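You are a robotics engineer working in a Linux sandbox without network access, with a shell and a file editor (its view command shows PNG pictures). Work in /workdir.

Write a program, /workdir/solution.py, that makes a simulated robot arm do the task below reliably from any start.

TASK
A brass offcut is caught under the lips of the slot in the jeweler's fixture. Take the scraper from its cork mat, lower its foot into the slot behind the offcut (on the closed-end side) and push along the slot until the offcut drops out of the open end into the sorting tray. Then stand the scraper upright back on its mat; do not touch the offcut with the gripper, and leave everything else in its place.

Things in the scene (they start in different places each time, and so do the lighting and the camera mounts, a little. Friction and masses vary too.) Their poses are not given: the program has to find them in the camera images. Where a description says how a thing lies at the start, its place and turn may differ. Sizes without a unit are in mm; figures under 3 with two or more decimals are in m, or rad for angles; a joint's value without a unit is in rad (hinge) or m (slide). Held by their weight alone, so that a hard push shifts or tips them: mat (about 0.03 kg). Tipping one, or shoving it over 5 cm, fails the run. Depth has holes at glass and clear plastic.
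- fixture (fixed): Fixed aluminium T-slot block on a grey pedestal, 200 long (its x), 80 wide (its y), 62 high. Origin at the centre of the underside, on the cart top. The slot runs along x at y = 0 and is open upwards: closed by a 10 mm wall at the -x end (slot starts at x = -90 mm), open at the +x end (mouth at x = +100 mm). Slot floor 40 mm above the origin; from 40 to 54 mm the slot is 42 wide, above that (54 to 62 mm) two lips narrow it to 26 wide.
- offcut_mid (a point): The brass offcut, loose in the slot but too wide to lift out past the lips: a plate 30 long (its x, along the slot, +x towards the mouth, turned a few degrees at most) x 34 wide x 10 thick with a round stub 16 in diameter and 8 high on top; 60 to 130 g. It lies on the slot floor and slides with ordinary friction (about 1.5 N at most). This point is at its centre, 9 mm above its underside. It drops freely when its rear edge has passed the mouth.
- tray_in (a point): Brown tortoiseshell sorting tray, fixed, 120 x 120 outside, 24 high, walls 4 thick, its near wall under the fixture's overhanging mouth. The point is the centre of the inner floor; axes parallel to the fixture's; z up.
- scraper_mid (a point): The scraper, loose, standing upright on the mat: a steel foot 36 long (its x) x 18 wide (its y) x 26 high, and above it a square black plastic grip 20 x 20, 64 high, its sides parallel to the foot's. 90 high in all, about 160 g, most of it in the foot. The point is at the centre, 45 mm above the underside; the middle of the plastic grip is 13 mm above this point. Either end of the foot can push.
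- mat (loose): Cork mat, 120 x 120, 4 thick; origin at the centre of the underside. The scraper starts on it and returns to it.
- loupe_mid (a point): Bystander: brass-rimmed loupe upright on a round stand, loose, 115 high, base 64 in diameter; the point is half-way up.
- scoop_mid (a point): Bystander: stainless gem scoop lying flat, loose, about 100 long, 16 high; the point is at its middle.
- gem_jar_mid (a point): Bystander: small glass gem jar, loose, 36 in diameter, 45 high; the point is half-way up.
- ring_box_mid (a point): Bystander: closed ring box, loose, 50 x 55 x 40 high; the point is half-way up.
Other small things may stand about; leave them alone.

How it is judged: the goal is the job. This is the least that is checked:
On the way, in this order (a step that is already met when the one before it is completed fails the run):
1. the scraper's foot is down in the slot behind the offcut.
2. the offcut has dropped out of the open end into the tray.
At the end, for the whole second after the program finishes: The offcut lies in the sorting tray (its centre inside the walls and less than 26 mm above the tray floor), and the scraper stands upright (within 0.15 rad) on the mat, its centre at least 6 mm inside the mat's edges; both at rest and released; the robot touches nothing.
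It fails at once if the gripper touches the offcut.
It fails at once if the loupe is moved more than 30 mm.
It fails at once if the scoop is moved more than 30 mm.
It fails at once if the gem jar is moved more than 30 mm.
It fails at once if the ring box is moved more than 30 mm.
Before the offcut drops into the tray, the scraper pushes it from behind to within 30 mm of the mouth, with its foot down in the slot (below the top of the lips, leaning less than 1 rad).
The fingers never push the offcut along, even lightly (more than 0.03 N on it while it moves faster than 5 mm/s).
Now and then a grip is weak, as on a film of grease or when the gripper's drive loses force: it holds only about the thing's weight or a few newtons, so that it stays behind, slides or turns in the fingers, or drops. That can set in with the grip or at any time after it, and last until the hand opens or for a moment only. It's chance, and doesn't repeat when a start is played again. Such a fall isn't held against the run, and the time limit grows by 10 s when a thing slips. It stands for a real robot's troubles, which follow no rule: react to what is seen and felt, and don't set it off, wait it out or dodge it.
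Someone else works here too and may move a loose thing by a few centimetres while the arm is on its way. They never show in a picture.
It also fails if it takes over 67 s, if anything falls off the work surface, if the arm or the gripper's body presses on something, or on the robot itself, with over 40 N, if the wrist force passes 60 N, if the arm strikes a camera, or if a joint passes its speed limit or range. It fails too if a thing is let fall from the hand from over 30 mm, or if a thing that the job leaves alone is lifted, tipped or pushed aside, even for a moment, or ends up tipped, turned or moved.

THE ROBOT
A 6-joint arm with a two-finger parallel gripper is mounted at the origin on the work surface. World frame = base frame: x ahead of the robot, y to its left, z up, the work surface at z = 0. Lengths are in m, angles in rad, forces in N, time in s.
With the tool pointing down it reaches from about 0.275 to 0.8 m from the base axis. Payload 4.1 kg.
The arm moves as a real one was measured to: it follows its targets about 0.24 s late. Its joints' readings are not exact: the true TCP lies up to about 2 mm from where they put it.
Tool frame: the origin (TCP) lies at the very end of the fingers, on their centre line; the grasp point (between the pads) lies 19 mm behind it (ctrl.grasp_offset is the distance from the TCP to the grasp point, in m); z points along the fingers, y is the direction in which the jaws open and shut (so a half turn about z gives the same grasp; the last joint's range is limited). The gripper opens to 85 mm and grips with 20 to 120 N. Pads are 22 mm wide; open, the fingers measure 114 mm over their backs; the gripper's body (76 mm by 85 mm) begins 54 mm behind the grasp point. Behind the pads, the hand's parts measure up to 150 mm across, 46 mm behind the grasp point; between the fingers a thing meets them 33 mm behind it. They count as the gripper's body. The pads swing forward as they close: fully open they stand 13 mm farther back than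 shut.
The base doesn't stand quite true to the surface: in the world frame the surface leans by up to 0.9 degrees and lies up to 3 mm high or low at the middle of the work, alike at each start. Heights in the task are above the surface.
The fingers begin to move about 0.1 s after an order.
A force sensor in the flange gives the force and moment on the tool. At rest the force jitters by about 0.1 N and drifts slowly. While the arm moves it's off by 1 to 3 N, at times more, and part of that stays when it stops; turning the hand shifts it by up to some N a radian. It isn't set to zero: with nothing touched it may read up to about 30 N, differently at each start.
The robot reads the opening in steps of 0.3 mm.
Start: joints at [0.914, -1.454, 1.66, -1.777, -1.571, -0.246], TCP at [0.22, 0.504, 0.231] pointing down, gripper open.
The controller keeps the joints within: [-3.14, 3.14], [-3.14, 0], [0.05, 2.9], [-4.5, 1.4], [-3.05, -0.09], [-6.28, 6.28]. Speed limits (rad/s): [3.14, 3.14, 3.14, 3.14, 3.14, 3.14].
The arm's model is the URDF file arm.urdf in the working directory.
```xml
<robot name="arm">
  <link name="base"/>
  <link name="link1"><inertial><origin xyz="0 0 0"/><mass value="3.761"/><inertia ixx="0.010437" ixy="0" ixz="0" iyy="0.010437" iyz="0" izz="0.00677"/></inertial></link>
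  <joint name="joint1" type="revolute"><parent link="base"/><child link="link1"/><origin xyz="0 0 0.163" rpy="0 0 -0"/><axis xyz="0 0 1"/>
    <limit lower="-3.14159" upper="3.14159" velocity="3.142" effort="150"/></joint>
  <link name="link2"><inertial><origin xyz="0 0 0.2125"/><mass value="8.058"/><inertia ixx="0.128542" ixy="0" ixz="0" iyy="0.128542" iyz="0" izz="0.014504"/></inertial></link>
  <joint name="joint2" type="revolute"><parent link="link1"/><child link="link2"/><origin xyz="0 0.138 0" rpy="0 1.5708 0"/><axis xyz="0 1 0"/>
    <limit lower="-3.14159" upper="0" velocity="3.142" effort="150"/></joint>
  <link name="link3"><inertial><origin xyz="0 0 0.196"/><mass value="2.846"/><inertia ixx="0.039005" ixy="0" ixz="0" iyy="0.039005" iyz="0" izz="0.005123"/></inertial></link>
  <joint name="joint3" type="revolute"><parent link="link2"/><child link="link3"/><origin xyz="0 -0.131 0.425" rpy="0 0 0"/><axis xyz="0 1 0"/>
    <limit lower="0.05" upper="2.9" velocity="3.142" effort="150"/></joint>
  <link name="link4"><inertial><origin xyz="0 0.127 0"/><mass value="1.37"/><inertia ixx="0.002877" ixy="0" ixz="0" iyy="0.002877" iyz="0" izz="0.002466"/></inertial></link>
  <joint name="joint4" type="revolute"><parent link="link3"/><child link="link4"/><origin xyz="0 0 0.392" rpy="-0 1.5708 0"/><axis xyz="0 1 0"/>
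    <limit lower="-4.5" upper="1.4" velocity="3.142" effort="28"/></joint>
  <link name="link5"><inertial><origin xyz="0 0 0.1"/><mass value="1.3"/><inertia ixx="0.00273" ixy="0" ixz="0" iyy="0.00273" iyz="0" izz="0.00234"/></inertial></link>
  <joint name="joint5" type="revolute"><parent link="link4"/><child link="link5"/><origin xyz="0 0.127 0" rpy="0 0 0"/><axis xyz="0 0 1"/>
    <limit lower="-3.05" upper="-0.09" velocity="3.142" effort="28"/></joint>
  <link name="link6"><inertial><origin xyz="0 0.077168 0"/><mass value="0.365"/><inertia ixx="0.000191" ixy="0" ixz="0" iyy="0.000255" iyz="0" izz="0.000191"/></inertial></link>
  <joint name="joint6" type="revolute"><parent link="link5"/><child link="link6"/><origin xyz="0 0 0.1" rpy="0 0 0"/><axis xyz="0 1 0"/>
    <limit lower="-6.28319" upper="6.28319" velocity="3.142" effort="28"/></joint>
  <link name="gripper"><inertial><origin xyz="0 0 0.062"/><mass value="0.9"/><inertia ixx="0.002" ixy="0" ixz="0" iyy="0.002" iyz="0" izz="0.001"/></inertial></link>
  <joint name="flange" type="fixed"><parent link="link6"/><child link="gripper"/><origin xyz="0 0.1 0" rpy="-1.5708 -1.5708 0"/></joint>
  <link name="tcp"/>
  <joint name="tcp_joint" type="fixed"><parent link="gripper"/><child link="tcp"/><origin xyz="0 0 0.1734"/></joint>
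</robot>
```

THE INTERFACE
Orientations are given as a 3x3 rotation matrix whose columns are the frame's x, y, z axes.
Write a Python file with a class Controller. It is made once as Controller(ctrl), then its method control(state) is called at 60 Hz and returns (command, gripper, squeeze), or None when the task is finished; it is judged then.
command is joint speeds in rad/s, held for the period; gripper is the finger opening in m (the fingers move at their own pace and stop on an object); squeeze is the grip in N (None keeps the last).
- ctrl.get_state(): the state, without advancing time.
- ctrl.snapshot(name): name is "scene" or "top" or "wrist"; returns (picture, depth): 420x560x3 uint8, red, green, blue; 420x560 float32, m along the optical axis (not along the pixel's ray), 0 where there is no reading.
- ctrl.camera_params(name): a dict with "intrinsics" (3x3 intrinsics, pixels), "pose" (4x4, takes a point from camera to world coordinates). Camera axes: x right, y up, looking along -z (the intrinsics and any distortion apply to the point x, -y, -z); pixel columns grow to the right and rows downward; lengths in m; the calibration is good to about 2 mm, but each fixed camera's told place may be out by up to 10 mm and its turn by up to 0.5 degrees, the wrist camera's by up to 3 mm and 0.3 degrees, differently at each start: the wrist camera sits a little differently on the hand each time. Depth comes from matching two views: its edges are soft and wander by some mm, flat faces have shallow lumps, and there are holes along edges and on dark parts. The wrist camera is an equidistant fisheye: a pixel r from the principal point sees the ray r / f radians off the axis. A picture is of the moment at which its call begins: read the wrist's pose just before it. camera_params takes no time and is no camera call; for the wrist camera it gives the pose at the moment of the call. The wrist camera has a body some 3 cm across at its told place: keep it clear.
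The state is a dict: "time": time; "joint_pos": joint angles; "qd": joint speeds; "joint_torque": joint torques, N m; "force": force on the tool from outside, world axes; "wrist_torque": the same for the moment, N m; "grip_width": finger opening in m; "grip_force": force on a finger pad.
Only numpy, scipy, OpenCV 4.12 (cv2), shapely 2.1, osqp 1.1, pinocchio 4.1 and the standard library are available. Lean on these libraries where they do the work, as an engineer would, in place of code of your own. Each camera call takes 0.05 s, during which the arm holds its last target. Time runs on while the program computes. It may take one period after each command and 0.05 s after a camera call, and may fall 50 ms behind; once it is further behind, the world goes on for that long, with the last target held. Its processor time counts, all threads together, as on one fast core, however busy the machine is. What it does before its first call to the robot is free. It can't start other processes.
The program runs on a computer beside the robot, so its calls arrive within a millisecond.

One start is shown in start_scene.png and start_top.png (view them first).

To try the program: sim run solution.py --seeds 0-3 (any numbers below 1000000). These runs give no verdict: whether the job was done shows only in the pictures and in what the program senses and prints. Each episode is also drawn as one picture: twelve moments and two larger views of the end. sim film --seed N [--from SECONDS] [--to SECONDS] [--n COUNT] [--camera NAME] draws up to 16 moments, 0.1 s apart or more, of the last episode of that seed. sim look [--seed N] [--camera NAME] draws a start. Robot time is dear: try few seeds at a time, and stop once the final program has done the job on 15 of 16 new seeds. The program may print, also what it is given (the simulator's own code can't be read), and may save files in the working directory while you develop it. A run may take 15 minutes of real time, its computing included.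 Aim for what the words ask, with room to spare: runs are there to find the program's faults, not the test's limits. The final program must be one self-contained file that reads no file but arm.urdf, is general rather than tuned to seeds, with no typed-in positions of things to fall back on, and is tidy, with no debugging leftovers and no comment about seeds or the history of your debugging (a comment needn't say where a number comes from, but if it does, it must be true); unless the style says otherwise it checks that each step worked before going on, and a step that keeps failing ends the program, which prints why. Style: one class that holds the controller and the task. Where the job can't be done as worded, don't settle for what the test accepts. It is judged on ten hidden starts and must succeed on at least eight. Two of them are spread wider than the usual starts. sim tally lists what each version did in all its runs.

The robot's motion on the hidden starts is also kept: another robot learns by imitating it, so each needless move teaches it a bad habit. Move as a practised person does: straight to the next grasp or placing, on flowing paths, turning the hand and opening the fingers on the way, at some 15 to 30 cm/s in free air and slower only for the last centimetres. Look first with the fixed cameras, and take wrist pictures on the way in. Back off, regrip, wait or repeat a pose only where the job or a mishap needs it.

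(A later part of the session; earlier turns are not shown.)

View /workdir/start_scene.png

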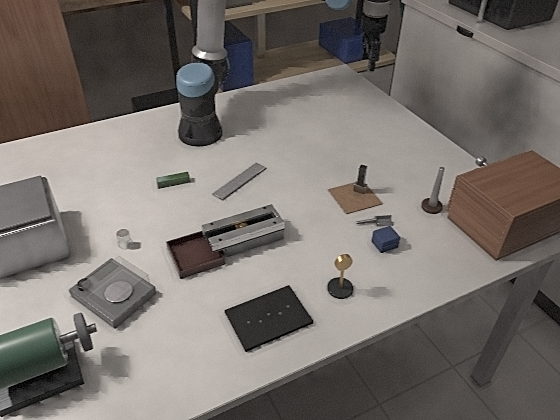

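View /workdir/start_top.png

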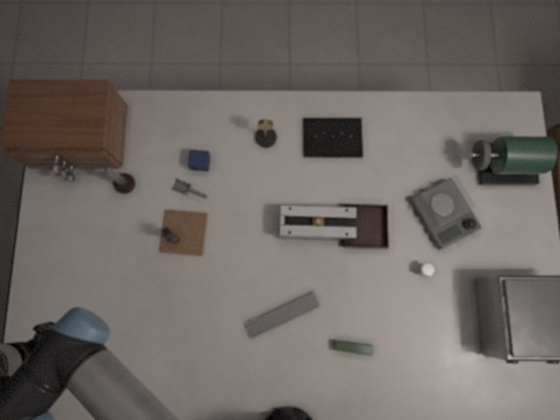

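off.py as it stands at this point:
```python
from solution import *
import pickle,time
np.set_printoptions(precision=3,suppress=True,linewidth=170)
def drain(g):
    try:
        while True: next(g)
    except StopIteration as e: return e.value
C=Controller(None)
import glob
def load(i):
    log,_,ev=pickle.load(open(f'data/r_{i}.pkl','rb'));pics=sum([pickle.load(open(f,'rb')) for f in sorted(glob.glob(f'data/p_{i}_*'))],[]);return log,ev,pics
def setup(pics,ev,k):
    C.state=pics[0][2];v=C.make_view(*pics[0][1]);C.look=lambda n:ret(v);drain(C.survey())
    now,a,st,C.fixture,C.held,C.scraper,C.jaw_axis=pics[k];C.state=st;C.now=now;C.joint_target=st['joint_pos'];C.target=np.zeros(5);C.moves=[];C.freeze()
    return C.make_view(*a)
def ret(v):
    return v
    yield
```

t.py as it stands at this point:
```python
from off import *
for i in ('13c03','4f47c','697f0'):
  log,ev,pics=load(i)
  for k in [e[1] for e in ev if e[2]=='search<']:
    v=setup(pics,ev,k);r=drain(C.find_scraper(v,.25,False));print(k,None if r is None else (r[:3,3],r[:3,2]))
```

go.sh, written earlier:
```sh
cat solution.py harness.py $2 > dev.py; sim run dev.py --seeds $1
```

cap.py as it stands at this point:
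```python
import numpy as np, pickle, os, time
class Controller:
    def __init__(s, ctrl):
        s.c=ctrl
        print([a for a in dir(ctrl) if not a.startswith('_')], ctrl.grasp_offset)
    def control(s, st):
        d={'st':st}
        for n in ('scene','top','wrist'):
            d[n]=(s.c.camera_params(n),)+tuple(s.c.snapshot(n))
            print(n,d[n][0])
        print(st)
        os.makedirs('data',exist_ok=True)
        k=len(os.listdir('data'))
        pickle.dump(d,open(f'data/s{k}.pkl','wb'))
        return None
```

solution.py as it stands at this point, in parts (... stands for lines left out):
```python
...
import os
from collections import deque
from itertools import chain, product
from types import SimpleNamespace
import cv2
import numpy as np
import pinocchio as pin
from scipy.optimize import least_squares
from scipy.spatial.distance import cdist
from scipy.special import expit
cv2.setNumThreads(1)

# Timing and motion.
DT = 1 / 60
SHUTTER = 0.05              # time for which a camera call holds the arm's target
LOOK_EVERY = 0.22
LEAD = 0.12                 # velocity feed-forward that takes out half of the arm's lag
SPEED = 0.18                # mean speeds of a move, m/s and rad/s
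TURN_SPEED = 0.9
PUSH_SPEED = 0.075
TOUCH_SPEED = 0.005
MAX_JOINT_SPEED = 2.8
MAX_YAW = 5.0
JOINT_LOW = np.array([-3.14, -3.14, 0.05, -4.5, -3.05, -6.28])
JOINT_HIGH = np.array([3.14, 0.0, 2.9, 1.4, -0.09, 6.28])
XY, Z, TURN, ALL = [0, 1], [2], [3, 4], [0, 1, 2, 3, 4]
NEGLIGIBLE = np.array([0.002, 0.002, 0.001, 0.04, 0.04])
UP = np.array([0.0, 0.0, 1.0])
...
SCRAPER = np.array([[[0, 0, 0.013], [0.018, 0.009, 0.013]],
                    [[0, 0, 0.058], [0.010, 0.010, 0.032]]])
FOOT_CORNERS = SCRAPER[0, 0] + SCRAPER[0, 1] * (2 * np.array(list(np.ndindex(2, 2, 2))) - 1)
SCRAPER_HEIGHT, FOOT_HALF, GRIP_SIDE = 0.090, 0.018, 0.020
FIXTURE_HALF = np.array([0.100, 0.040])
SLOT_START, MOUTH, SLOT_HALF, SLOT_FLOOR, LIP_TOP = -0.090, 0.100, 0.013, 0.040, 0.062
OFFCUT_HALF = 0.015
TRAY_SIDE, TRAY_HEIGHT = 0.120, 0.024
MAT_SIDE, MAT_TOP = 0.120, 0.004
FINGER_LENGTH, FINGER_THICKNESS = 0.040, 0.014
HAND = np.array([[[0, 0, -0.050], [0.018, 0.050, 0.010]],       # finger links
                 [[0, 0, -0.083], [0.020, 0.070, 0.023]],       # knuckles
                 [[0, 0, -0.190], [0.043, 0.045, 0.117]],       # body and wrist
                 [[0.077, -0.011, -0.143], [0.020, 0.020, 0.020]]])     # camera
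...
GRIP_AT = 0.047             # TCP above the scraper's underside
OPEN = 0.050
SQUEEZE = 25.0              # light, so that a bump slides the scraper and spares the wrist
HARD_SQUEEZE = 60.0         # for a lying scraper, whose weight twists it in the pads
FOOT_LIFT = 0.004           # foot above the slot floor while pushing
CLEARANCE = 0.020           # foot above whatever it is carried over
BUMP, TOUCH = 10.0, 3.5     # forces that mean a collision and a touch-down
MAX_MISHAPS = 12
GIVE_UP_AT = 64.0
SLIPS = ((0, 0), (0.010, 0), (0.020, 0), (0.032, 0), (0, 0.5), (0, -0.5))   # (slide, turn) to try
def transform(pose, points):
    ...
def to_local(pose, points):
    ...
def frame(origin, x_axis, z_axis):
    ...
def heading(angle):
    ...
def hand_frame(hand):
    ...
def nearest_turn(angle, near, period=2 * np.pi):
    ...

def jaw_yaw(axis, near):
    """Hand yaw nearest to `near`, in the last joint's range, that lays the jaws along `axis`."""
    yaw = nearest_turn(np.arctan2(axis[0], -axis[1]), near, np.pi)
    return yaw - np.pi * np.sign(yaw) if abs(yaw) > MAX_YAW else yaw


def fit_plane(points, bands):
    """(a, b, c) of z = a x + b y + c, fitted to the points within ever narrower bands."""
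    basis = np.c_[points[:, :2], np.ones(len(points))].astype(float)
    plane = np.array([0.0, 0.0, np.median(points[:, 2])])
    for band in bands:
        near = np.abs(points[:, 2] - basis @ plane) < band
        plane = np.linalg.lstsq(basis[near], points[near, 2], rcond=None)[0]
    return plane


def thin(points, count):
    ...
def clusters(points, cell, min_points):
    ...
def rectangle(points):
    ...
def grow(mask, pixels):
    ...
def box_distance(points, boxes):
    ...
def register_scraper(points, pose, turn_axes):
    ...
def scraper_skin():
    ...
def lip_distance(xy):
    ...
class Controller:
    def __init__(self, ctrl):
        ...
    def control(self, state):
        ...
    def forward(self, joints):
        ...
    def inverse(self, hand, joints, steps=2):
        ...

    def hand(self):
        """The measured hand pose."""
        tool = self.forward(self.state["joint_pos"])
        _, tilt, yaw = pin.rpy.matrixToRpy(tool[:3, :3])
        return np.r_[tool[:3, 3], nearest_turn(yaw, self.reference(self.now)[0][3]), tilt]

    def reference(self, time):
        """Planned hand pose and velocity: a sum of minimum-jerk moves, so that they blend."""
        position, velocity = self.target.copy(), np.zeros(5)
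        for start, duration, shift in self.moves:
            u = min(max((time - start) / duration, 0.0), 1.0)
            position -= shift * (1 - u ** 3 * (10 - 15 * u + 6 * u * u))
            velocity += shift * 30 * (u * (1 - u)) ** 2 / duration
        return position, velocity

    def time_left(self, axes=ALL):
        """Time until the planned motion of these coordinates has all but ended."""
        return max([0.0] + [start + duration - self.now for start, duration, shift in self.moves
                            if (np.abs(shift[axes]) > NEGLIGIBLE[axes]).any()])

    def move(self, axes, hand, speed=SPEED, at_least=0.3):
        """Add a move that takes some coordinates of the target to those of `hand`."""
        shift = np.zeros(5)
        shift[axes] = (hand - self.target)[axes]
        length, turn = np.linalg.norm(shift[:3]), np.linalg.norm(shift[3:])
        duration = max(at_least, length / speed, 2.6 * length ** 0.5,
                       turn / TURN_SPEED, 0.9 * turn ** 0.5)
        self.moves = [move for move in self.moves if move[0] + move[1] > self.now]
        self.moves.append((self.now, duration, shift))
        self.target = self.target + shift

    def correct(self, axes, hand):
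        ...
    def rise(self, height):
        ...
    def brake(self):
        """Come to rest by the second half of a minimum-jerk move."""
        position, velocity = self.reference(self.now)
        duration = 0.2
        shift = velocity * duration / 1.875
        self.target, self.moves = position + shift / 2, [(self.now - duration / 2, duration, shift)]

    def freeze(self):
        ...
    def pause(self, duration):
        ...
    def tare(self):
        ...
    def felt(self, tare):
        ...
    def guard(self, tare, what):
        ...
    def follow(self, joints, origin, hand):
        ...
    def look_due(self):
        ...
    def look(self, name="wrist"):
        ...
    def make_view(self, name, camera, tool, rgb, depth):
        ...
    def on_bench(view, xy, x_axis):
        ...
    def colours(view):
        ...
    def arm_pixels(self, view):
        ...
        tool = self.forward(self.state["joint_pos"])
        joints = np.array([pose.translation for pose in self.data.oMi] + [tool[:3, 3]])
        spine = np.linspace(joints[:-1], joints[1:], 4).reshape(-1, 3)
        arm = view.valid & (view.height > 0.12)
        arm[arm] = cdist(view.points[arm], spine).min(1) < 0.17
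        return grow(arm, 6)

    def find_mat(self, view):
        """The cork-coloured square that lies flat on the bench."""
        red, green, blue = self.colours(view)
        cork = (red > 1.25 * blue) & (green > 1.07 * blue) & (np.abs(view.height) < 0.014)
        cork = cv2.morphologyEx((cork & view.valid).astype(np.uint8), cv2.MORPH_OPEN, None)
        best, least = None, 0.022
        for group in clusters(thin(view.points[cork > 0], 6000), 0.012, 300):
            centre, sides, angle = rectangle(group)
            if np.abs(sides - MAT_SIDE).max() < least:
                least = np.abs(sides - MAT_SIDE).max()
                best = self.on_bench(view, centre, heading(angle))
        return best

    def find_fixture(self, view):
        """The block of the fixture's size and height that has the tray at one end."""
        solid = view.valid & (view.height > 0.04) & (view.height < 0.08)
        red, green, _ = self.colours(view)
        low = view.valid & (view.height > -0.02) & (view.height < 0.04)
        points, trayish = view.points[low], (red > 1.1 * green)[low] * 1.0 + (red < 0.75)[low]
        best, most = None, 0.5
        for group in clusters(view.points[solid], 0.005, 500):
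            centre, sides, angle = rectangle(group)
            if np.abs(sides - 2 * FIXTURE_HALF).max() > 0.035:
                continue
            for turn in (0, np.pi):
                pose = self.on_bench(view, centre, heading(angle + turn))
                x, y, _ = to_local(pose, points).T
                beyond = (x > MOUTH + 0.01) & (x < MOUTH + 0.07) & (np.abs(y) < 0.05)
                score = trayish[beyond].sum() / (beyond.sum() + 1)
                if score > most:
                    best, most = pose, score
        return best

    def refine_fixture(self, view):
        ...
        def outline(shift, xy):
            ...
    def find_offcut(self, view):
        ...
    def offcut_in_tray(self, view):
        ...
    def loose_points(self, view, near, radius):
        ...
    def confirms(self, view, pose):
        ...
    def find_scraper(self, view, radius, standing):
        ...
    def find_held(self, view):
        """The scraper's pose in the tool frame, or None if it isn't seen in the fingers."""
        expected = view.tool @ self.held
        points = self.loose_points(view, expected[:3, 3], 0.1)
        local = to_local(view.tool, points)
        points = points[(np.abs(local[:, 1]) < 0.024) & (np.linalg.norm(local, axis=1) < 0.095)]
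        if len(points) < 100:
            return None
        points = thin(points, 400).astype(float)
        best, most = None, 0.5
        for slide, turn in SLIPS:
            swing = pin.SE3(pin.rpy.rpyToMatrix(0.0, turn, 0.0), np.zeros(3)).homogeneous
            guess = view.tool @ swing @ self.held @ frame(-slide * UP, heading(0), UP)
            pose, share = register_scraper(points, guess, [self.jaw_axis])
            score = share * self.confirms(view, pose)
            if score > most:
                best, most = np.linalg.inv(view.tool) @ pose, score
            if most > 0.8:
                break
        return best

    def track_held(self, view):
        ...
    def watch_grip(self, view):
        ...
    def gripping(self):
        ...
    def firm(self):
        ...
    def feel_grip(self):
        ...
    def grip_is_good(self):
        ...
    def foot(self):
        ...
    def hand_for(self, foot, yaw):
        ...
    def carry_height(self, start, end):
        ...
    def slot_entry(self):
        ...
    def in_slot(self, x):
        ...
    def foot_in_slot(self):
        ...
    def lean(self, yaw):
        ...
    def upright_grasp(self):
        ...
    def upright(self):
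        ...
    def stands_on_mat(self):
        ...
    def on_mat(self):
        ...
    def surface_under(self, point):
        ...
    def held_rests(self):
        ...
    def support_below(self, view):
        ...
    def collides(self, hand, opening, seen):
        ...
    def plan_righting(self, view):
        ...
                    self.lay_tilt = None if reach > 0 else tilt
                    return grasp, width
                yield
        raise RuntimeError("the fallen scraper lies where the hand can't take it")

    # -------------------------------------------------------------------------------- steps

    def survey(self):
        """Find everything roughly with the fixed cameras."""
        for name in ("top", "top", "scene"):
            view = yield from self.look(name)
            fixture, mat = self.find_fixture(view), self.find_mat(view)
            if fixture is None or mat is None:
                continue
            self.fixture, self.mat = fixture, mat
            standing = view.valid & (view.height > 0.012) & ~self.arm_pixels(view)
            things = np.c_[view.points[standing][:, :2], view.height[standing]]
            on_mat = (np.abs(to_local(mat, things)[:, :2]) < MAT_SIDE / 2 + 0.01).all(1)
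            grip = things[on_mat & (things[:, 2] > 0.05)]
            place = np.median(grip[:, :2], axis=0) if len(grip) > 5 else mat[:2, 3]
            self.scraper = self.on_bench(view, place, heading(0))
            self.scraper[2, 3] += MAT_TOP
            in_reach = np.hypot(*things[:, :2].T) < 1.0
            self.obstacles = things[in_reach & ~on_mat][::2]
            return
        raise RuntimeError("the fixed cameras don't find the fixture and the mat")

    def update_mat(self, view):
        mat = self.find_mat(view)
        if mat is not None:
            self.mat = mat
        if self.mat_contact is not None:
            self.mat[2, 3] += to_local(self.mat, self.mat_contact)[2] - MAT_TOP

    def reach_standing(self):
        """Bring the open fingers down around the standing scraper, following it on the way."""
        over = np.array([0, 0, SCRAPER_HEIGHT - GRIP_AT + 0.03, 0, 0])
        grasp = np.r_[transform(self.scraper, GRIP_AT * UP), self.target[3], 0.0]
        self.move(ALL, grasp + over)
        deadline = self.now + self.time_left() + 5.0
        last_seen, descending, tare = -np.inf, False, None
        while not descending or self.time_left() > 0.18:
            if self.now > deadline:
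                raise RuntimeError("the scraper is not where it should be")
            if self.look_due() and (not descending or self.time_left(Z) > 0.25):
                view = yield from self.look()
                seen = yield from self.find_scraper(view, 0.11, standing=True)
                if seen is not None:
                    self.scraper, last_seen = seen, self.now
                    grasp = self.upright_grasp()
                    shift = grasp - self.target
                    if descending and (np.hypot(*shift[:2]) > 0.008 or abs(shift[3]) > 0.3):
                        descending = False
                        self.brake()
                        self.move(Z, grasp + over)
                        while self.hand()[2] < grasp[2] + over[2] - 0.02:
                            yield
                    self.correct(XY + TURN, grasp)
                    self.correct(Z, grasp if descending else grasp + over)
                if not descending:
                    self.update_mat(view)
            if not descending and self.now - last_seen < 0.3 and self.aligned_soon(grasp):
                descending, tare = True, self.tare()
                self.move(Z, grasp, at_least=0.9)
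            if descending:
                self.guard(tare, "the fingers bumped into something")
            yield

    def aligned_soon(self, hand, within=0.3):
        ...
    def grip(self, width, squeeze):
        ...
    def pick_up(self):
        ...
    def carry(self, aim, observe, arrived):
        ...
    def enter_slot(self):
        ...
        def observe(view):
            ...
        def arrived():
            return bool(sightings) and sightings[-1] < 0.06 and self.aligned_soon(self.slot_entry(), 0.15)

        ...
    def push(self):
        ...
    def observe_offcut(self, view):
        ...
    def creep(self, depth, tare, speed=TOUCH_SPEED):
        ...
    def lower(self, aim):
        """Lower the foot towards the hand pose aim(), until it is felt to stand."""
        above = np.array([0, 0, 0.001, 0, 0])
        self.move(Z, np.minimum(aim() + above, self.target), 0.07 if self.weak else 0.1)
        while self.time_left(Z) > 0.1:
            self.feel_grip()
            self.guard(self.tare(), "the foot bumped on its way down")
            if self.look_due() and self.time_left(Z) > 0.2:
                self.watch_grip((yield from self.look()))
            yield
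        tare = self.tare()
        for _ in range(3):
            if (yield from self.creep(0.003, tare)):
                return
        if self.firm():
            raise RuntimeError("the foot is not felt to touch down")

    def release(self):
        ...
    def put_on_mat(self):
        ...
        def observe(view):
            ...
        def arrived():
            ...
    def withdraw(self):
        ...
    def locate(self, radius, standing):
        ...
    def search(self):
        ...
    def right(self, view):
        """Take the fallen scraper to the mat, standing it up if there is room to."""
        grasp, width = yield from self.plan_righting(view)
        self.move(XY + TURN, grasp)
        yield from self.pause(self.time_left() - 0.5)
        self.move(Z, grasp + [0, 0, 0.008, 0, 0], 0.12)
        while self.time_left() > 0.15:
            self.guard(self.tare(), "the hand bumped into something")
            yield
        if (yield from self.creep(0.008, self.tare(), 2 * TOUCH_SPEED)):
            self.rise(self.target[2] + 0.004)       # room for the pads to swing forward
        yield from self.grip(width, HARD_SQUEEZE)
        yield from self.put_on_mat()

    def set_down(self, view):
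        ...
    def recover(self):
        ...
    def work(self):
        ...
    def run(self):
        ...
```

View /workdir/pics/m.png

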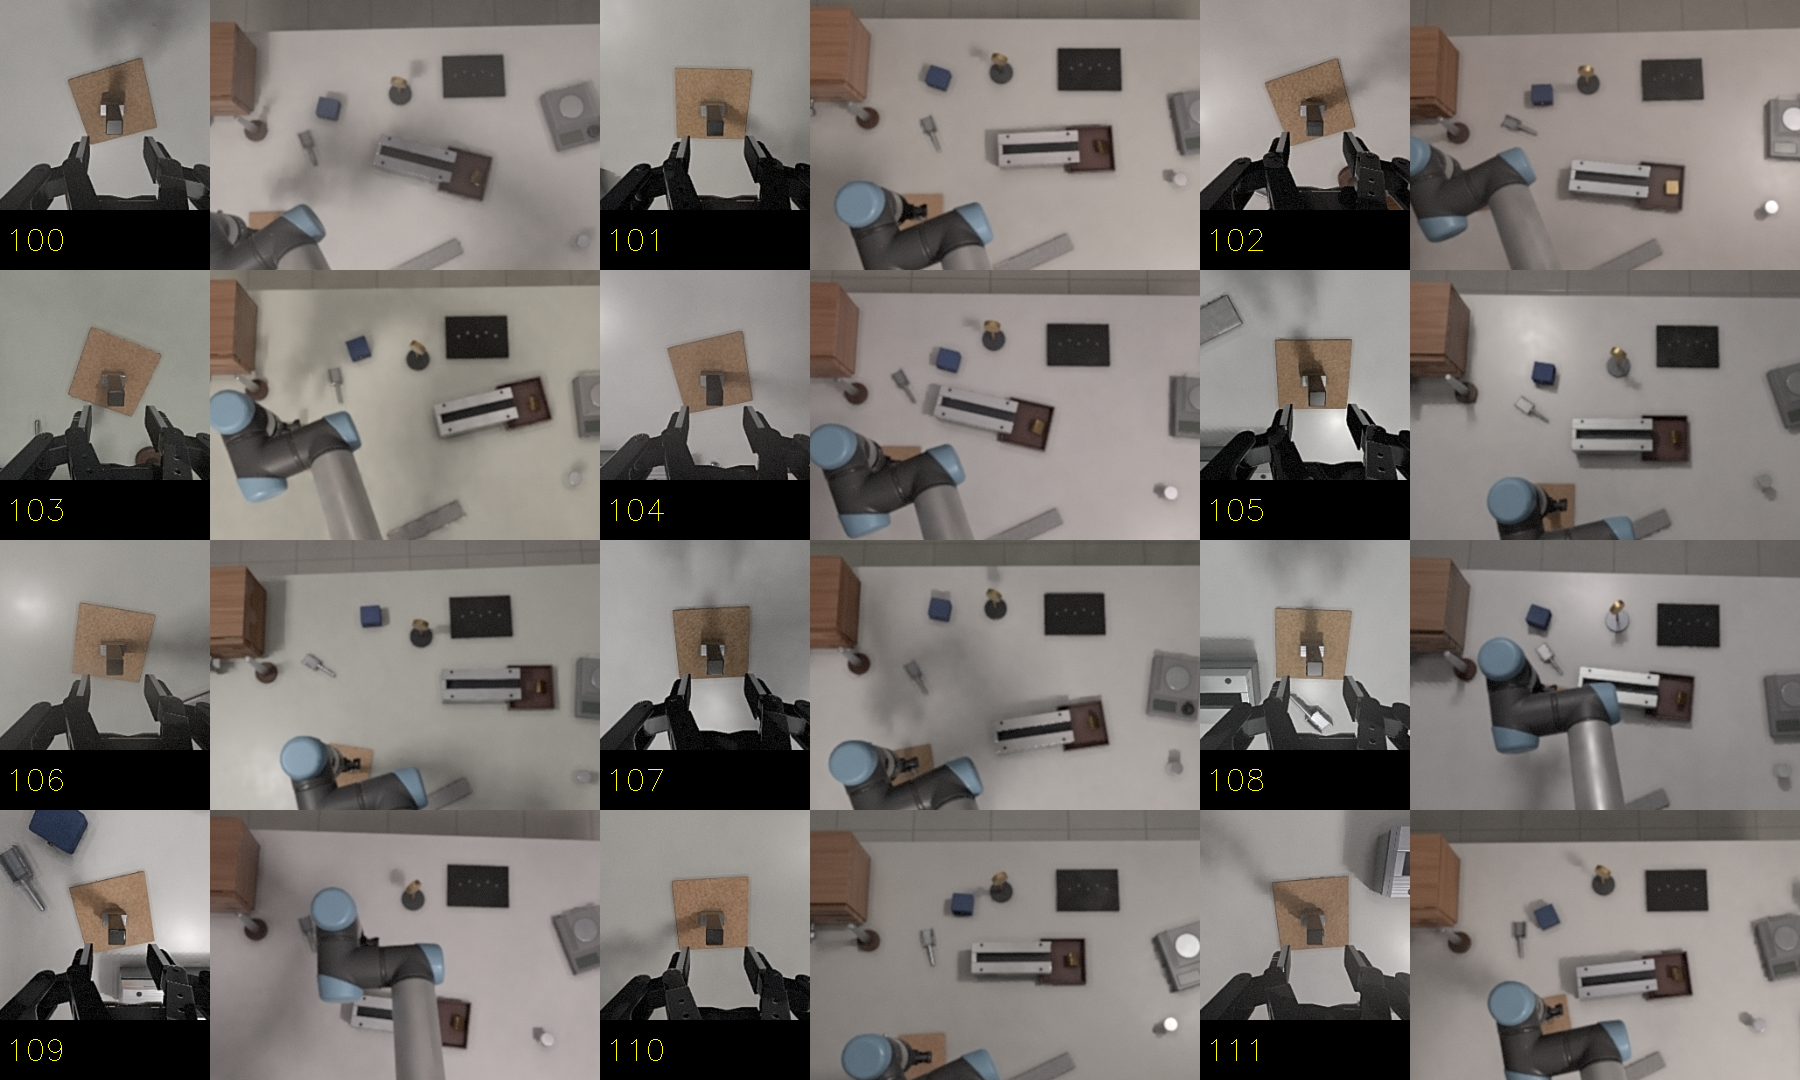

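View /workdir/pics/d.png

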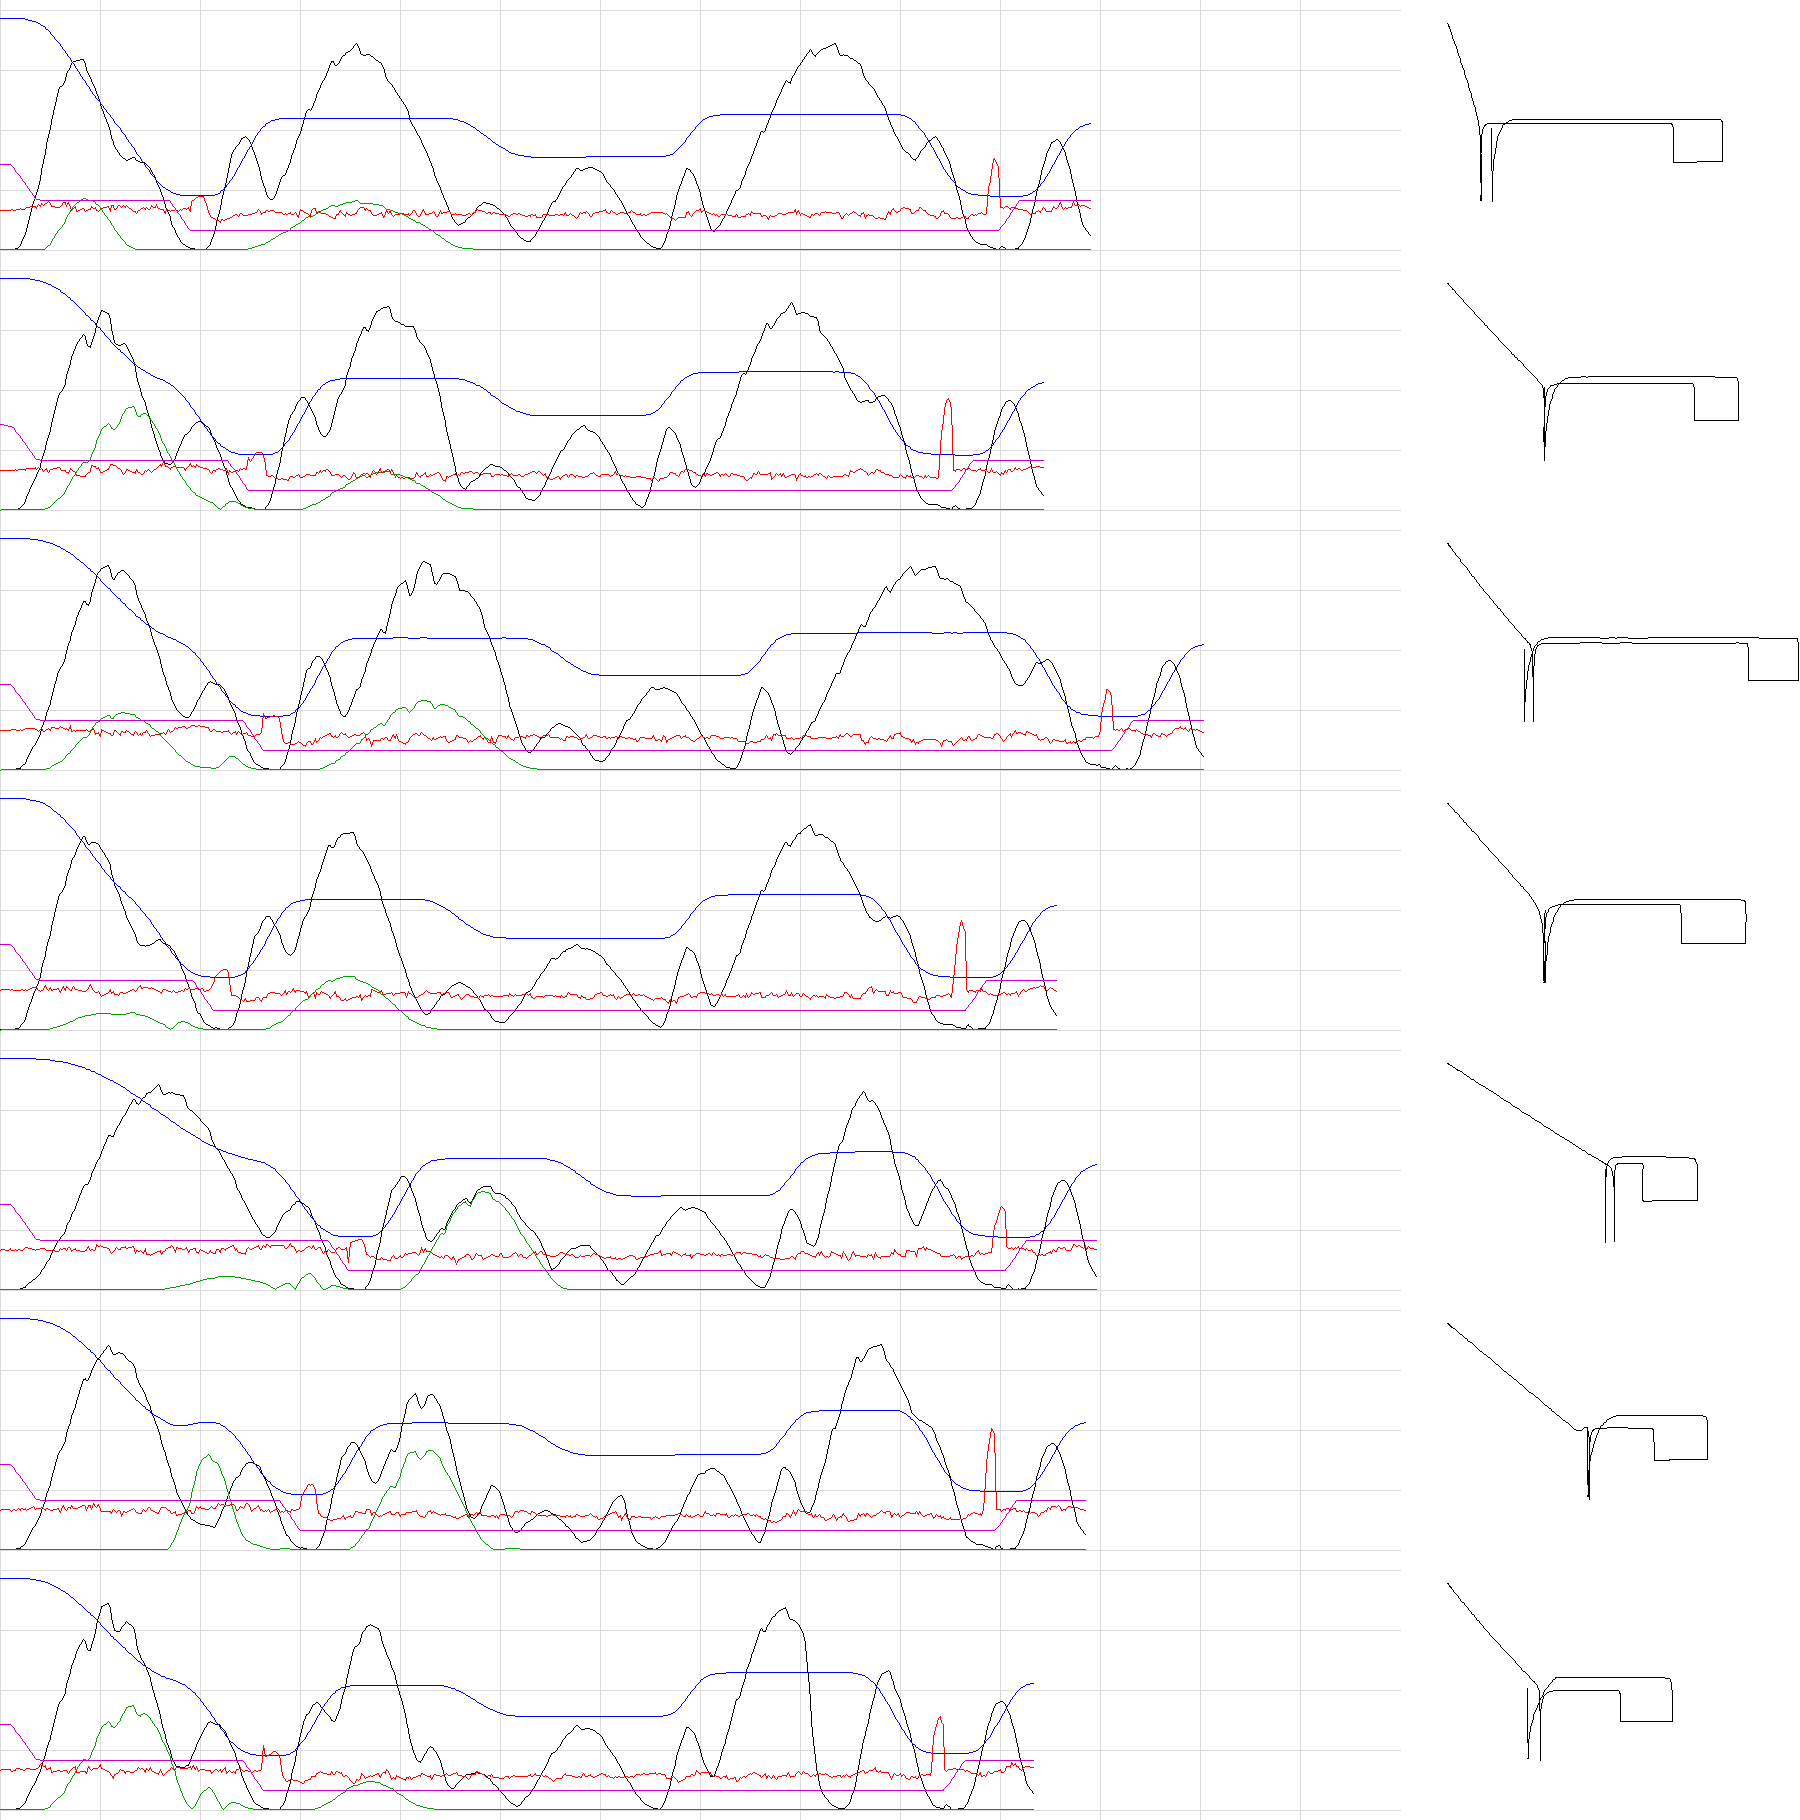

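```bash
cd /workdir; rm data/r_* data/p_*; python3 - <<'E'
s=open('solution.py').read()
def rep(a,b,new):
    global s
    i=s.index(a);j=s.index(b,i) if b else len(s);s=s[:i]+new+s[j:]
def sub(a,b):
    global s
    assert s.count(a)==1,a
    s=s.replace(a,b)
rep("SPEED = 0.18","MAX_JOINT",'''RAMP = 0.65                 # longest time in which a move gathers or sheds its speed
SPEED = 0.27                # top speeds, m/s and rad/s
TURN_SPEED = 1.4
PUSH_SPEED = 0.11
LOWER_SPEED = 0.18
TOUCH_SPEED = 0.008
''')
rep("    def reference(","    def time_left",'''    def reference(self, time):
        """Planned hand pose and velocity: the moves under way add up, so they blend."""
        position, velocity = self.target.copy(), np.zeros(5)
        for start, duration, shift in self.moves:
            done, rate = progress(time - start, duration)
            position -= shift * (1 - done)
            velocity += shift * rate
        return position, velocity

''')
sub("def fit_plane(",'''def progress(time, duration):
    """Share of a move that is done, and its rate: smooth ramps with a steady stretch between."""
    ramp = min(RAMP, duration / 2)
    span = duration - ramp
    done = rate = 0.0
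    for sign, t in ((1, time), (-1, time - span)):
        u = min(max(t / ramp, 0.0), 1.0)
        done += sign * (ramp * u ** 3 * (1 - u / 2) + max(t - ramp, 0.0))
        rate += sign * u * u * (3 - 2 * u)
    return done / span, rate / span


def fit_plane(''')
sub("""        duration = max(at_least, length / speed, 2.6 * length ** 0.5,
                       turn / TURN_SPEED, 0.9 * turn ** 0.5)
""","""        span = max(length / speed, turn / TURN_SPEED, 1.3 * length ** 0.5, 0.45 * turn ** 0.5)
        duration = max(at_least, span + min(span, RAMP))
""")
sub("by the second half of a minimum-jerk move","by the second half of a short move")
sub("velocity * duration / 1.875","velocity * duration / 2")
sub("0.07 if self.weak else 0.1)","LOWER_SPEED / 2 if self.weak else LOWER_SPEED)")
sub("[0, 0, 0.008, 0, 0], 0.12)","[0, 0, 0.008, 0, 0], LOWER_SPEED)")
sub("self.aligned_soon(self.slot_entry(), 0.15)","self.aligned_soon(self.slot_entry(), 0.25)")
sub("sightings[-1] < 0.06","sightings[-1] < 0.1")
sub("""        grasp = np.r_[transform(self.scraper, GRIP_AT * UP), self.target[3], 0.0]
""","""        # Until the scraper's turn is seen, the hand swings with the base, camera ahead.
        swing = np.arctan2(*self.scraper[1::-1, 3]) - np.arctan2(*self.target[1::-1])
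        grasp = np.r_[transform(self.scraper, GRIP_AT * UP), self.target[3] + swing, 0.0]
""")
sub("def find_mat(self, view):","def find_mat(self, view, tolerance=0.022):")
sub("best, least = None, 0.022","best, least = None, tolerance")
sub("clusters(thin(view.points[cork > 0], 6000), 0.012, 300)","clusters(thin(view.points[cork > 0], 6000), 0.012, 150)")
rep("    def survey(","    def update_mat",'''    def survey(self):
        """Find everything roughly, from above if possible."""
        top = yield from self.look("top")
        self.fixture, self.mat = self.find_fixture(top), self.find_mat(top)
        for name in ("scene", "wrist"):
            if self.fixture is None or self.mat is None:
                view = yield from self.look(name)
                self.fixture = self.find_fixture(view) if self.fixture is None else self.fixture
                self.mat = self.find_mat(view) if self.mat is None else self.mat
        if self.mat is None:        # partly hidden from every camera
            self.mat = self.find_mat(top, tolerance=0.08)
        if self.fixture is None or self.mat is None:
            raise RuntimeError(f"the {'mat' if self.mat is None else 'fixture'} is not found")
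        standing = top.valid & (top.height > 0.012) & ~self.arm_pixels(top)
        things = np.c_[top.points[standing][:, :2], top.height[standing]]
        on_mat = (np.abs(to_local(self.mat, things)[:, :2]) < MAT_SIDE / 2 + 0.01).all(1)
        grip = things[on_mat & (things[:, 2] > 0.05)]
        place = np.median(grip[:, :2], axis=0) if len(grip) > 5 else self.mat[:2, 3]
        self.scraper = self.on_bench(top, place, heading(0))
        self.scraper[2, 3] += MAT_TOP
        self.obstacles = things[~on_mat & (np.hypot(*things[:, :2].T) < 1.0)][::2]

''')
open('solution.py','w').write(s)
c=open('cap.py').read()
c=c.replace("k=len(os.listdir('data'))","k='x'+os.urandom(3).hex()").replace("print(n,d[n][0])","").replace("print(st)","").replace("print([a for a in dir(ctrl) if not a.startswith('_')], ctrl.grasp_offset)","")
open('cap.py','w').write(c)
E
sim run cap.py --seeds 200-223 >/dev/null
cat > t.py <<'E'
from off import *
import solution,re,inspect,textwrap
src=textwrap.dedent(inspect.getsource(Controller.find_fixture)).replace("            if score > most:","            LOG.append((round(float(score),2),(sides*1e3).round().tolist()))\n            if score > most:")
solution.LOG=L=[];exec(src,solution.__dict__);ff=solution.find_fixture
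for f in sorted(glob.glob('data/s*.pkl')):
    D=pickle.load(open(f,'rb'));C.state=D['st'];out=[]
    for n in('top','scene','wrist'):
        L.clear();v=C.make_view(n,D[n][0],C.forward(D['st']['joint_pos']),*D[n][1:]);F=ff(C,v);M=C.find_mat(v)
        if n=='top':F0,M0=F,M;out+=[F[:2,3],round(np.degrees(np.arctan2(F[1,0],F[0,0]))),[l[0] for l in L],L[0][1],M[:2,3]]
        else: out+=['|',None if F is None else int(1e3*np.linalg.norm((F-F0)[:2,3])),[l[0] for l in L],None if M is None else int(1e3*np.linalg.norm((M-M0)[:2,3]))]
    print(*out)
E
python3 t.py
```

```text
[0.473 0.067] -108 [0.0, 2.0] [206.0, 86.0] [0.407 0.343] | 1119 [0.0, 1.93, 0.0, 1.87, 0.49, 0.97] None | None [] 9
[0.599 0.058] -105 [0.02, 0.02, 0.0, 2.0] [219.0, 58.0] [0.481 0.24 ] | 16 [0.0, 2.0, 0.37, 0.99] 8 | None [] 9
[0.627 0.019] -80 [0.0, 2.0] [205.0, 93.0] [0.465 0.266] | 27 [0.0, 1.67, 0.0, 2.0] 9 | None [] 9
[ 0.628 -0.044] -102 [0.0, 1.99] [199.0, 87.0] [0.495 0.283] | 11 [0.0, 1.39] None | None [] 2
[ 0.57  -0.091] -89 [0.0, 0.32, 0.0, 1.98] [219.0, 77.0] [0.548 0.268] | 12 [0.0, 1.98] 11 | None [] 12
[ 0.581 -0.006] -75 [0.0, 1.98] [206.0, 89.0] [0.365 0.406] | 9 [0.0, 1.0, 0.03, 1.7] 16 | None [] 13
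[ 0.648 -0.023] -104 [0.04, 2.0] [202.0, 90.0] [0.517 0.206] | 14 [0.12, 1.01] 4 | None [] 7
[0.618 0.014] -101 [0.0, 0.51, 0.0, 2.0] [221.0, 57.0] [0.35  0.299] | 13 [0.0, 1.86, 0.0, 2.0] None | None [] 13
[ 0.647 -0.066] -96 [0.0, 2.0] [202.0, 89.0] [0.468 0.265] | 6 [0.0, 1.92, 0.0, 2.0] 7 | None [] 3
[ 0.631 -0.104] -95 [0.0, 1.98] [200.0, 89.0] [0.364 0.389] | None [0.0, 0.22] None | None [] 8
[0.551 0.009] -78 [0.22, 1.99] [203.0, 86.0] [0.434 0.215] | 6 [0.29, 1.99, 0.68, 0.0] 10 | 48 [0.33, 0.91] 8
[ 0.427 -0.046] -105 [0.0, 0.93, 0.19, 2.0] [215.0, 70.0] [0.462 0.324] | 5 [1.33, 1.98, 0.2, 2.0] 9 | None [] 13
[0.579 0.055] -78 [0.0, 2.0] [205.0, 88.0] [0.336 0.259] | 22 [1.6, 1.97, 0.0, 2.0, 0.69, 0.86] 19 | None [] None
[ 0.522 -0.113] -87 [0.0, 1.99] [203.0, 89.0] [0.472 0.269] | 17 [0.0, 1.96, 0.0, 2.0] 10 | None [] 10
[ 0.598 -0.005] -82 [0.11, 1.99] [204.0, 91.0] [0.423 0.187] | 7 [0.25, 0.82] 7 | None [] None
[ 0.576 -0.086] -76 [0.0, 0.54, 0.28, 1.99] [219.0, 73.0] [0.483 0.212] | 9 [1.0, 1.93, 0.46, 2.0] 8 | None [] 12
[0.567 0.002] -84 [0.0, 0.85, 0.03, 1.99] [224.0, 68.0] [0.418 0.316] | 25 [0.01, 2.0, 0.52, 0.0] 13 | None [] 15
[ 0.624 -0.123] -95 [0.0, 1.92] [200.0, 86.0] [0.562 0.282] | None [0.0, 0.17] 1 | None [] 10
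[0.596 0.071] -99 [0.28, 0.0, 0.03, 2.0] [220.0, 69.0] [0.547 0.379] | 15 [1.33, 1.97, 0.0, 0.94, 0.12, 2.0] 18 | None [] 11
[ 0.64  -0.003] -102 [0.09, 2.0] [210.0, 92.0] [0.545 0.251] | 9 [0.04, 1.88] 11 | None [] 13
[ 0.511 -0.065] -87 [0.01, 1.98] [202.0, 88.0] [0.402 0.191] | 4 [1.86, 1.98, 0.0, 0.0, 0.0, 2.0] 12 | None [] None
[0.601 0.057] -107 [0.0, 1.98] [207.0, 89.0] [0.448 0.209] | 23 [0.0, 2.0, 0.5, 0.67] 16 | None [] 15
[ 0.582 -0.053] -91 [0.46, 0.0, 0.2, 1.97] [225.0, 68.0] [0.389 0.294] | 8 [0.02, 0.37, 0.12, 2.0] 3 | None [] 1
[ 0.606 -0.09 ] -83 [0.03, 0.88, 0.0, 2.0] [229.0, 81.0] [0.481 0.316] | 8 [0.0, 1.0, 0.0, 2.0, 0.94, 0.0] 7 | None [] 4
[0.579 0.075] -93 [0.0, 0.5, 0.0, 1.91] [220.0, 53.0] [0.505 0.337] | 8 [0.01, 2.0] 16 | None [] 12
[ 0.529 -0.106] -73 [0.02, 1.95] [206.0, 84.0] [0.453 0.358] | 9 [0.0, 2.0, 0.8, 0.82] 4 | None [] 7
[ 0.497 -0.078] -95 [0.0, 1.98] [203.0, 88.0] [0.493 0.27 ] | 7 [0.0, 1.5, 0.0, 2.0] 6 | None [] 11
[0.643 0.035] -87 [0.75, 0.0, 0.34, 2.0] [216.0, 55.0] [0.536 0.224] | 9 [0.52, 1.99] 9 | None [] 4
[ 0.608 -0.   ] -75 [0.37, 1.97] [201.0, 87.0] [0.534 0.24 ] | 5 [0.35, 2.0] 12 | None [] 3
[0.572 0.133] -87 [0.01, 2.0] [201.0, 86.0] [0.399 0.349] | 12 [0.05, 2.0] 9 | None [] 4
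[ 0.609 -0.017] -80 [0.0, 1.94] [201.0, 87.0] [0.367 0.28 ] | 16 [1.9, 1.98, 0.01, 2.0] 8 | None [] 4
[ 0.668 -0.022] -102 [0.01, 0.86, 0.0, 2.0] [219.0, 70.0] [0.582 0.279] | 11 [0.0, 2.0] 9 | None [] None
[ 0.593 -0.021] -87 [0.0, 1.96] [201.0, 89.0] [0.503 0.289] | 13 [0.0, 0.03, 0.0, 2.0] 16 | None [] 9
[0.554 0.027] -84 [0.28, 0.0, 0.27, 1.99] [221.0, 72.0] [0.452 0.273] | 6 [0.22, 2.0, 0.56, 0.0] 3 | None [0.02, 0.0] 8
[ 0.588 -0.013] -78 [0.0, 1.93] [199.0, 92.0] [0.485 0.364] | 7 [1.33, 1.98, 0.0, 2.0] 15 | None [] 8
[0.621 0.132] -98 [0.0, 2.0] [204.0, 90.0] [0.506 0.253] | 20 [0.03, 2.0] None | None [] 14
```

```bash
cd /workdir; python3 - <<'E'
s=open('solution.py').read()
def sub(a,b):
    global s
    assert s.count(a)==1,a
    s=s.replace(a,b)
sub("""            if np.abs(sides - 2 * FIXTURE_HALF).max() > 0.035:
""","""            top = np.percentile(group[:, 2] - group[:, :2] @ view.plane[:2], 70) - view.plane[2]
            if np.abs(sides - 2 * FIXTURE_HALF).max() > 0.035 or abs(top - LIP_TOP) > 0.009:
""")
open('solution.py','w').write(s)
E
python3 t.py | cut -c1-130
cat > moved.py <<'E'
# dev only: until a late moment, every camera reports the scene shifted, as if the scraper were then moved
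import random as _r
_C1=Controller
class Controller(_C1):
    _a=_r.uniform(0,6.28);_z=_r.choice([.16,.125,.11,.10,.09]);_off=False
    def make_view(s,name,cam,tool,rgb,depth):
        if not s._off and tool[2,3]<s._z: s._off=True;print('MOVED at',round(s.now,2),'z',tool[2,3].round(3))
        if not s._off and name=='wrist':
            cam=dict(cam);cam['pose']=cam['pose'].copy();d=.03*heading(s._a);cam['pose'][:3,3]+=d;tool=tool.copy();tool[:3,3]+=d
        return super().make_view(name,cam,tool,rgb,depth)
E
bash go.sh 30-35 moved.py | grep -v drawn
```

```text
[0.473 0.067] -108 [0.0, 2.0] [206.0, 86.0] [0.407 0.343] | 1119 [0.0, 1.93, 0.0, 1.87] None | None [] 9
[0.599 0.058] -105 [0.02, 0.02, 0.0, 2.0] [219.0, 58.0] [0.481 0.24 ] | 16 [0.0, 2.0] 8 | None [] 9
[0.627 0.019] -80 [0.0, 2.0] [205.0, 93.0] [0.465 0.266] | 27 [0.0, 1.67, 0.0, 2.0] 9 | None [] 9
[ 0.628 -0.044] -102 [0.0, 1.99] [199.0, 87.0] [0.495 0.283] | 11 [0.0, 1.39] None | None [] 2
[ 0.57  -0.091] -89 [0.0, 0.32, 0.0, 1.98] [219.0, 77.0] [0.548 0.268] | 12 [0.0, 1.98] 11 | None [] 12
[ 0.581 -0.006] -75 [0.0, 1.98] [206.0, 89.0] [0.365 0.406] | 9 [0.0, 1.0, 0.03, 1.7] 16 | None [] 13
[ 0.648 -0.023] -104 [0.04, 2.0] [202.0, 90.0] [0.517 0.206] | 14 [0.12, 1.01] 4 | None [] 7
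[0.618 0.014] -101 [0.0, 0.51, 0.0, 2.0] [221.0, 57.0] [0.35  0.299] | 13 [0.0, 1.86, 0.0, 2.0] None | None [] 13
[ 0.647 -0.066] -96 [0.0, 2.0] [202.0, 89.0] [0.468 0.265] | 6 [0.0, 1.92, 0.0, 2.0] 7 | None [] 3
[ 0.631 -0.104] -95 [0.0, 1.98] [200.0, 89.0] [0.364 0.389] | None [0.0, 0.22] None | None [] 8
[0.551 0.009] -78 [0.22, 1.99] [203.0, 86.0] [0.434 0.215] | 6 [0.29, 1.99] 10 | 48 [0.33, 0.91] 8
[ 0.427 -0.046] -105 [0.0, 0.93, 0.19, 2.0] [215.0, 70.0] [0.462 0.324] | 5 [1.33, 1.98, 0.2, 2.0] 9 | None [] 13
[0.579 0.055] -78 [0.0, 2.0] [205.0, 88.0] [0.336 0.259] | 22 [1.6, 1.97, 0.0, 2.0] 19 | None [] None
[ 0.522 -0.113] -87 [0.0, 1.99] [203.0, 89.0] [0.472 0.269] | 17 [0.0, 1.96, 0.0, 2.0] 10 | None [] 10
[ 0.598 -0.005] -82 [0.11, 1.99] [204.0, 91.0] [0.423 0.187] | 7 [0.25, 0.82] 7 | None [] None
[ 0.576 -0.086] -76 [0.0, 0.54, 0.28, 1.99] [219.0, 73.0] [0.483 0.212] | 9 [1.0, 1.93, 0.46, 2.0] 8 | None [] 12
[0.567 0.002] -84 [0.0, 0.85, 0.03, 1.99] [224.0, 68.0] [0.418 0.316] | 25 [0.01, 2.0] 13 | None [] 15
[ 0.624 -0.123] -95 [0.0, 1.92] [200.0, 86.0] [0.562 0.282] | None [0.0, 0.17] 1 | None [] 10
[0.596 0.071] -99 [0.28, 0.0, 0.03, 2.0] [220.0, 69.0] [0.547 0.379] | 15 [1.33, 1.97, 0.0, 0.94, 0.12, 2.0] 18 | None [] 11
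[ 0.64  -0.003] -102 [0.09, 2.0] [210.0, 92.0] [0.545 0.251] | 9 [0.04, 1.88] 11 | None [] 13
[ 0.511 -0.065] -87 [0.01, 1.98] [202.0, 88.0] [0.402 0.191] | 4 [1.86, 1.98, 0.0, 0.0, 0.0, 2.0] 12 | None [] None
[0.601 0.057] -107 [0.0, 1.98] [207.0, 89.0] [0.448 0.209] | 23 [0.0, 2.0] 16 | None [] 15
[ 0.582 -0.053] -91 [0.46, 0.0, 0.2, 1.97] [225.0, 68.0] [0.389 0.294] | 8 [0.02, 0.37, 0.12, 2.0] 3 | None [] 1
[ 0.606 -0.09 ] -83 [0.03, 0.88, 0.0, 2.0] [229.0, 81.0] [0.481 0.316] | 8 [0.0, 1.0, 0.0, 2.0] 7 | None [] 4
[0.579 0.075] -93 [0.0, 0.5, 0.0, 1.91] [220.0, 53.0] [0.505 0.337] | 8 [0.01, 2.0] 16 | None [] 12
[ 0.529 -0.106] -73 [0.02, 1.95] [206.0, 84.0] [0.453 0.358] | 9 [0.0, 2.0] 4 | None [] 7
[ 0.497 -0.078] -95 [0.0, 1.98] [203.0, 88.0] [0.493 0.27 ] | 7 [0.0, 1.5, 0.0, 2.0] 6 | None [] 11
[0.643 0.035] -87 [0.75, 0.0, 0.34, 2.0] [216.0, 55.0] [0.536 0.224] | 9 [0.52, 1.99] 9 | None [] 4
[ 0.608 -0.   ] -75 [0.37, 1.97] [201.0, 87.0] [0.534 0.24 ] | 5 [0.35, 2.0] 12 | None [] 3
[0.572 0.133] -87 [0.01, 2.0] [201.0, 86.0] [0.399 0.349] | 12 [0.05, 2.0] 9 | None [] 4
[ 0.609 -0.017] -80 [0.0, 1.94] [201.0, 87.0] [0.367 0.28 ] | 16 [1.9, 1.98, 0.01, 2.0] 8 | None [] 4
[ 0.668 -0.022] -102 [0.01, 0.86, 0.0, 2.0] [219.0, 70.0] [0.582 0.279] | 11 [0.0, 2.0] 9 | None [] None
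[ 0.593 -0.021] -87 [0.0, 1.96] [201.0, 89.0] [0.503 0.289] | 13 [0.0, 0.03, 0.0, 2.0] 16 | None [] 9
[0.554 0.027] -84 [0.28, 0.0, 0.27, 1.99] [221.0, 72.0] [0.452 0.273] | 6 [0.22, 2.0] 3 | None [0.02, 0.0] 8
[ 0.588 -0.013] -78 [0.0, 1.93] [199.0, 92.0] [0.485 0.364] | 7 [1.33, 1.98, 0.0, 2.0] 15 | None [] 8
[0.621 0.132] -98 [0.0, 2.0] [204.0, 90.0] [0.506 0.253] | 20 [0.03, 2.0] None | None [] 14
seed 30: stopped at 1.92 s: the force at the wrist passed 60 N (1.92 s)
  peaks (forces smoothed over 0.04 s; joint_speed as a share of its limit): {'wrist_N': 63.44, 'joint_speed': 0.4}
  printed:
    1.9 s: the fingers bumped into something.
    big force at 1.9 f472b
seed 31: stopped at 2.68 s: the force at the wrist passed 60 N (2.68 s)
  peaks (forces smoothed over 0.04 s; joint_speed as a share of its limit): {'wrist_N': 64.75, 'joint_speed': 0.19}
  printed:
      [0.32 mat jumped [-0.042  0.02 ] ]
      [1.33 scraper jumped [-0.031  0.016] ]
    MOVED at 2.57 z 0.108
      [2.58 scraper jumped [ 0.024 -0.018] ]
    big force at 2.63 e5e64
seed 32: ran (14.6 s)
  peaks (forces smoothed over 0.04 s; joint_speed as a share of its limit): {'wrist_N': 8.46, 'joint_speed': 0.36}
  printed:
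      [0.82 mat jumped [ 0.025 -0.036] ]
      [1.33 scraper jumped [ 0.024 -0.036] ]
    MOVED at 2.57 z 0.079
      [2.58 scraper jumped [-0.021  0.022] ]
      [3.13 mat jumped [-0.022  0.024] ]
    4.5 s: the grip has gone weak.
      [9.93 mat jumped [ 0.001 -0.011] ]
      [10.18 mat jumped [0.    0.011] ]
    Done: the offcut is in the tray and the scraper stands on its mat.
    id d1933 gap 0.067 cpu 0.024
seed 33: stopped at 2.03 s: the force at the wrist passed 60 N (2.03 s)
  peaks (forces smoothed over 0.04 s; joint_speed as a share of its limit): {'wrist_N': 61.75, 'joint_speed': 0.41}
  printed:
      [0.33 scraper jumped [-0.025  0.001] ]
      [0.33 mat jumped [-0.027 -0.006] ]
    big force at 2.0 1321a
seed 34: ran (15.46 s, 0.06 s of it while the program computed)
  peaks (forces smoothed over 0.04 s; joint_speed as a share of its limit): {'wrist_N': 13.09, 'joint_speed': 0.44}
  printed:
      [0.33 scraper jumped [-0.023  0.021] ]
      [0.33 mat jumped [-0.025  0.023] ]
    2.9 s: the fingers didn't close properly on the scraper.
    MOVED at 3.12 z 0.055
      [3.54 mat jumped [ 0.027 -0.012] ]
      [3.58 scraper jumped [ 0.022 -0.016] ]
    Done: the offcut is in the tray and the scraper stands on its mat.
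    id 16742 gap 0.125 cpu 0.031
seed 35: ran (13.53 s)
  peaks (forces smoothed over 0.04 s; joint_speed as a share of its limit): {'wrist_N': 6.75, 'joint_speed': 0.27}
  printed:
      [1.07 mat jumped [0.022 0.023] ]
      [1.33 scraper jumped [0.025 0.024] ]
    2.6 s: the fingers bumped into something.
    MOVED at 2.85 z 0.079
      [3.13 mat jumped [-0.021 -0.022] ]
      [3.17 scraper jumped [-0.02  -0.021] ]
    Done: the offcut is in the tray and the scraper stands on its mat.
    id da0df gap 0.067 cpu 0.027
6 run
```

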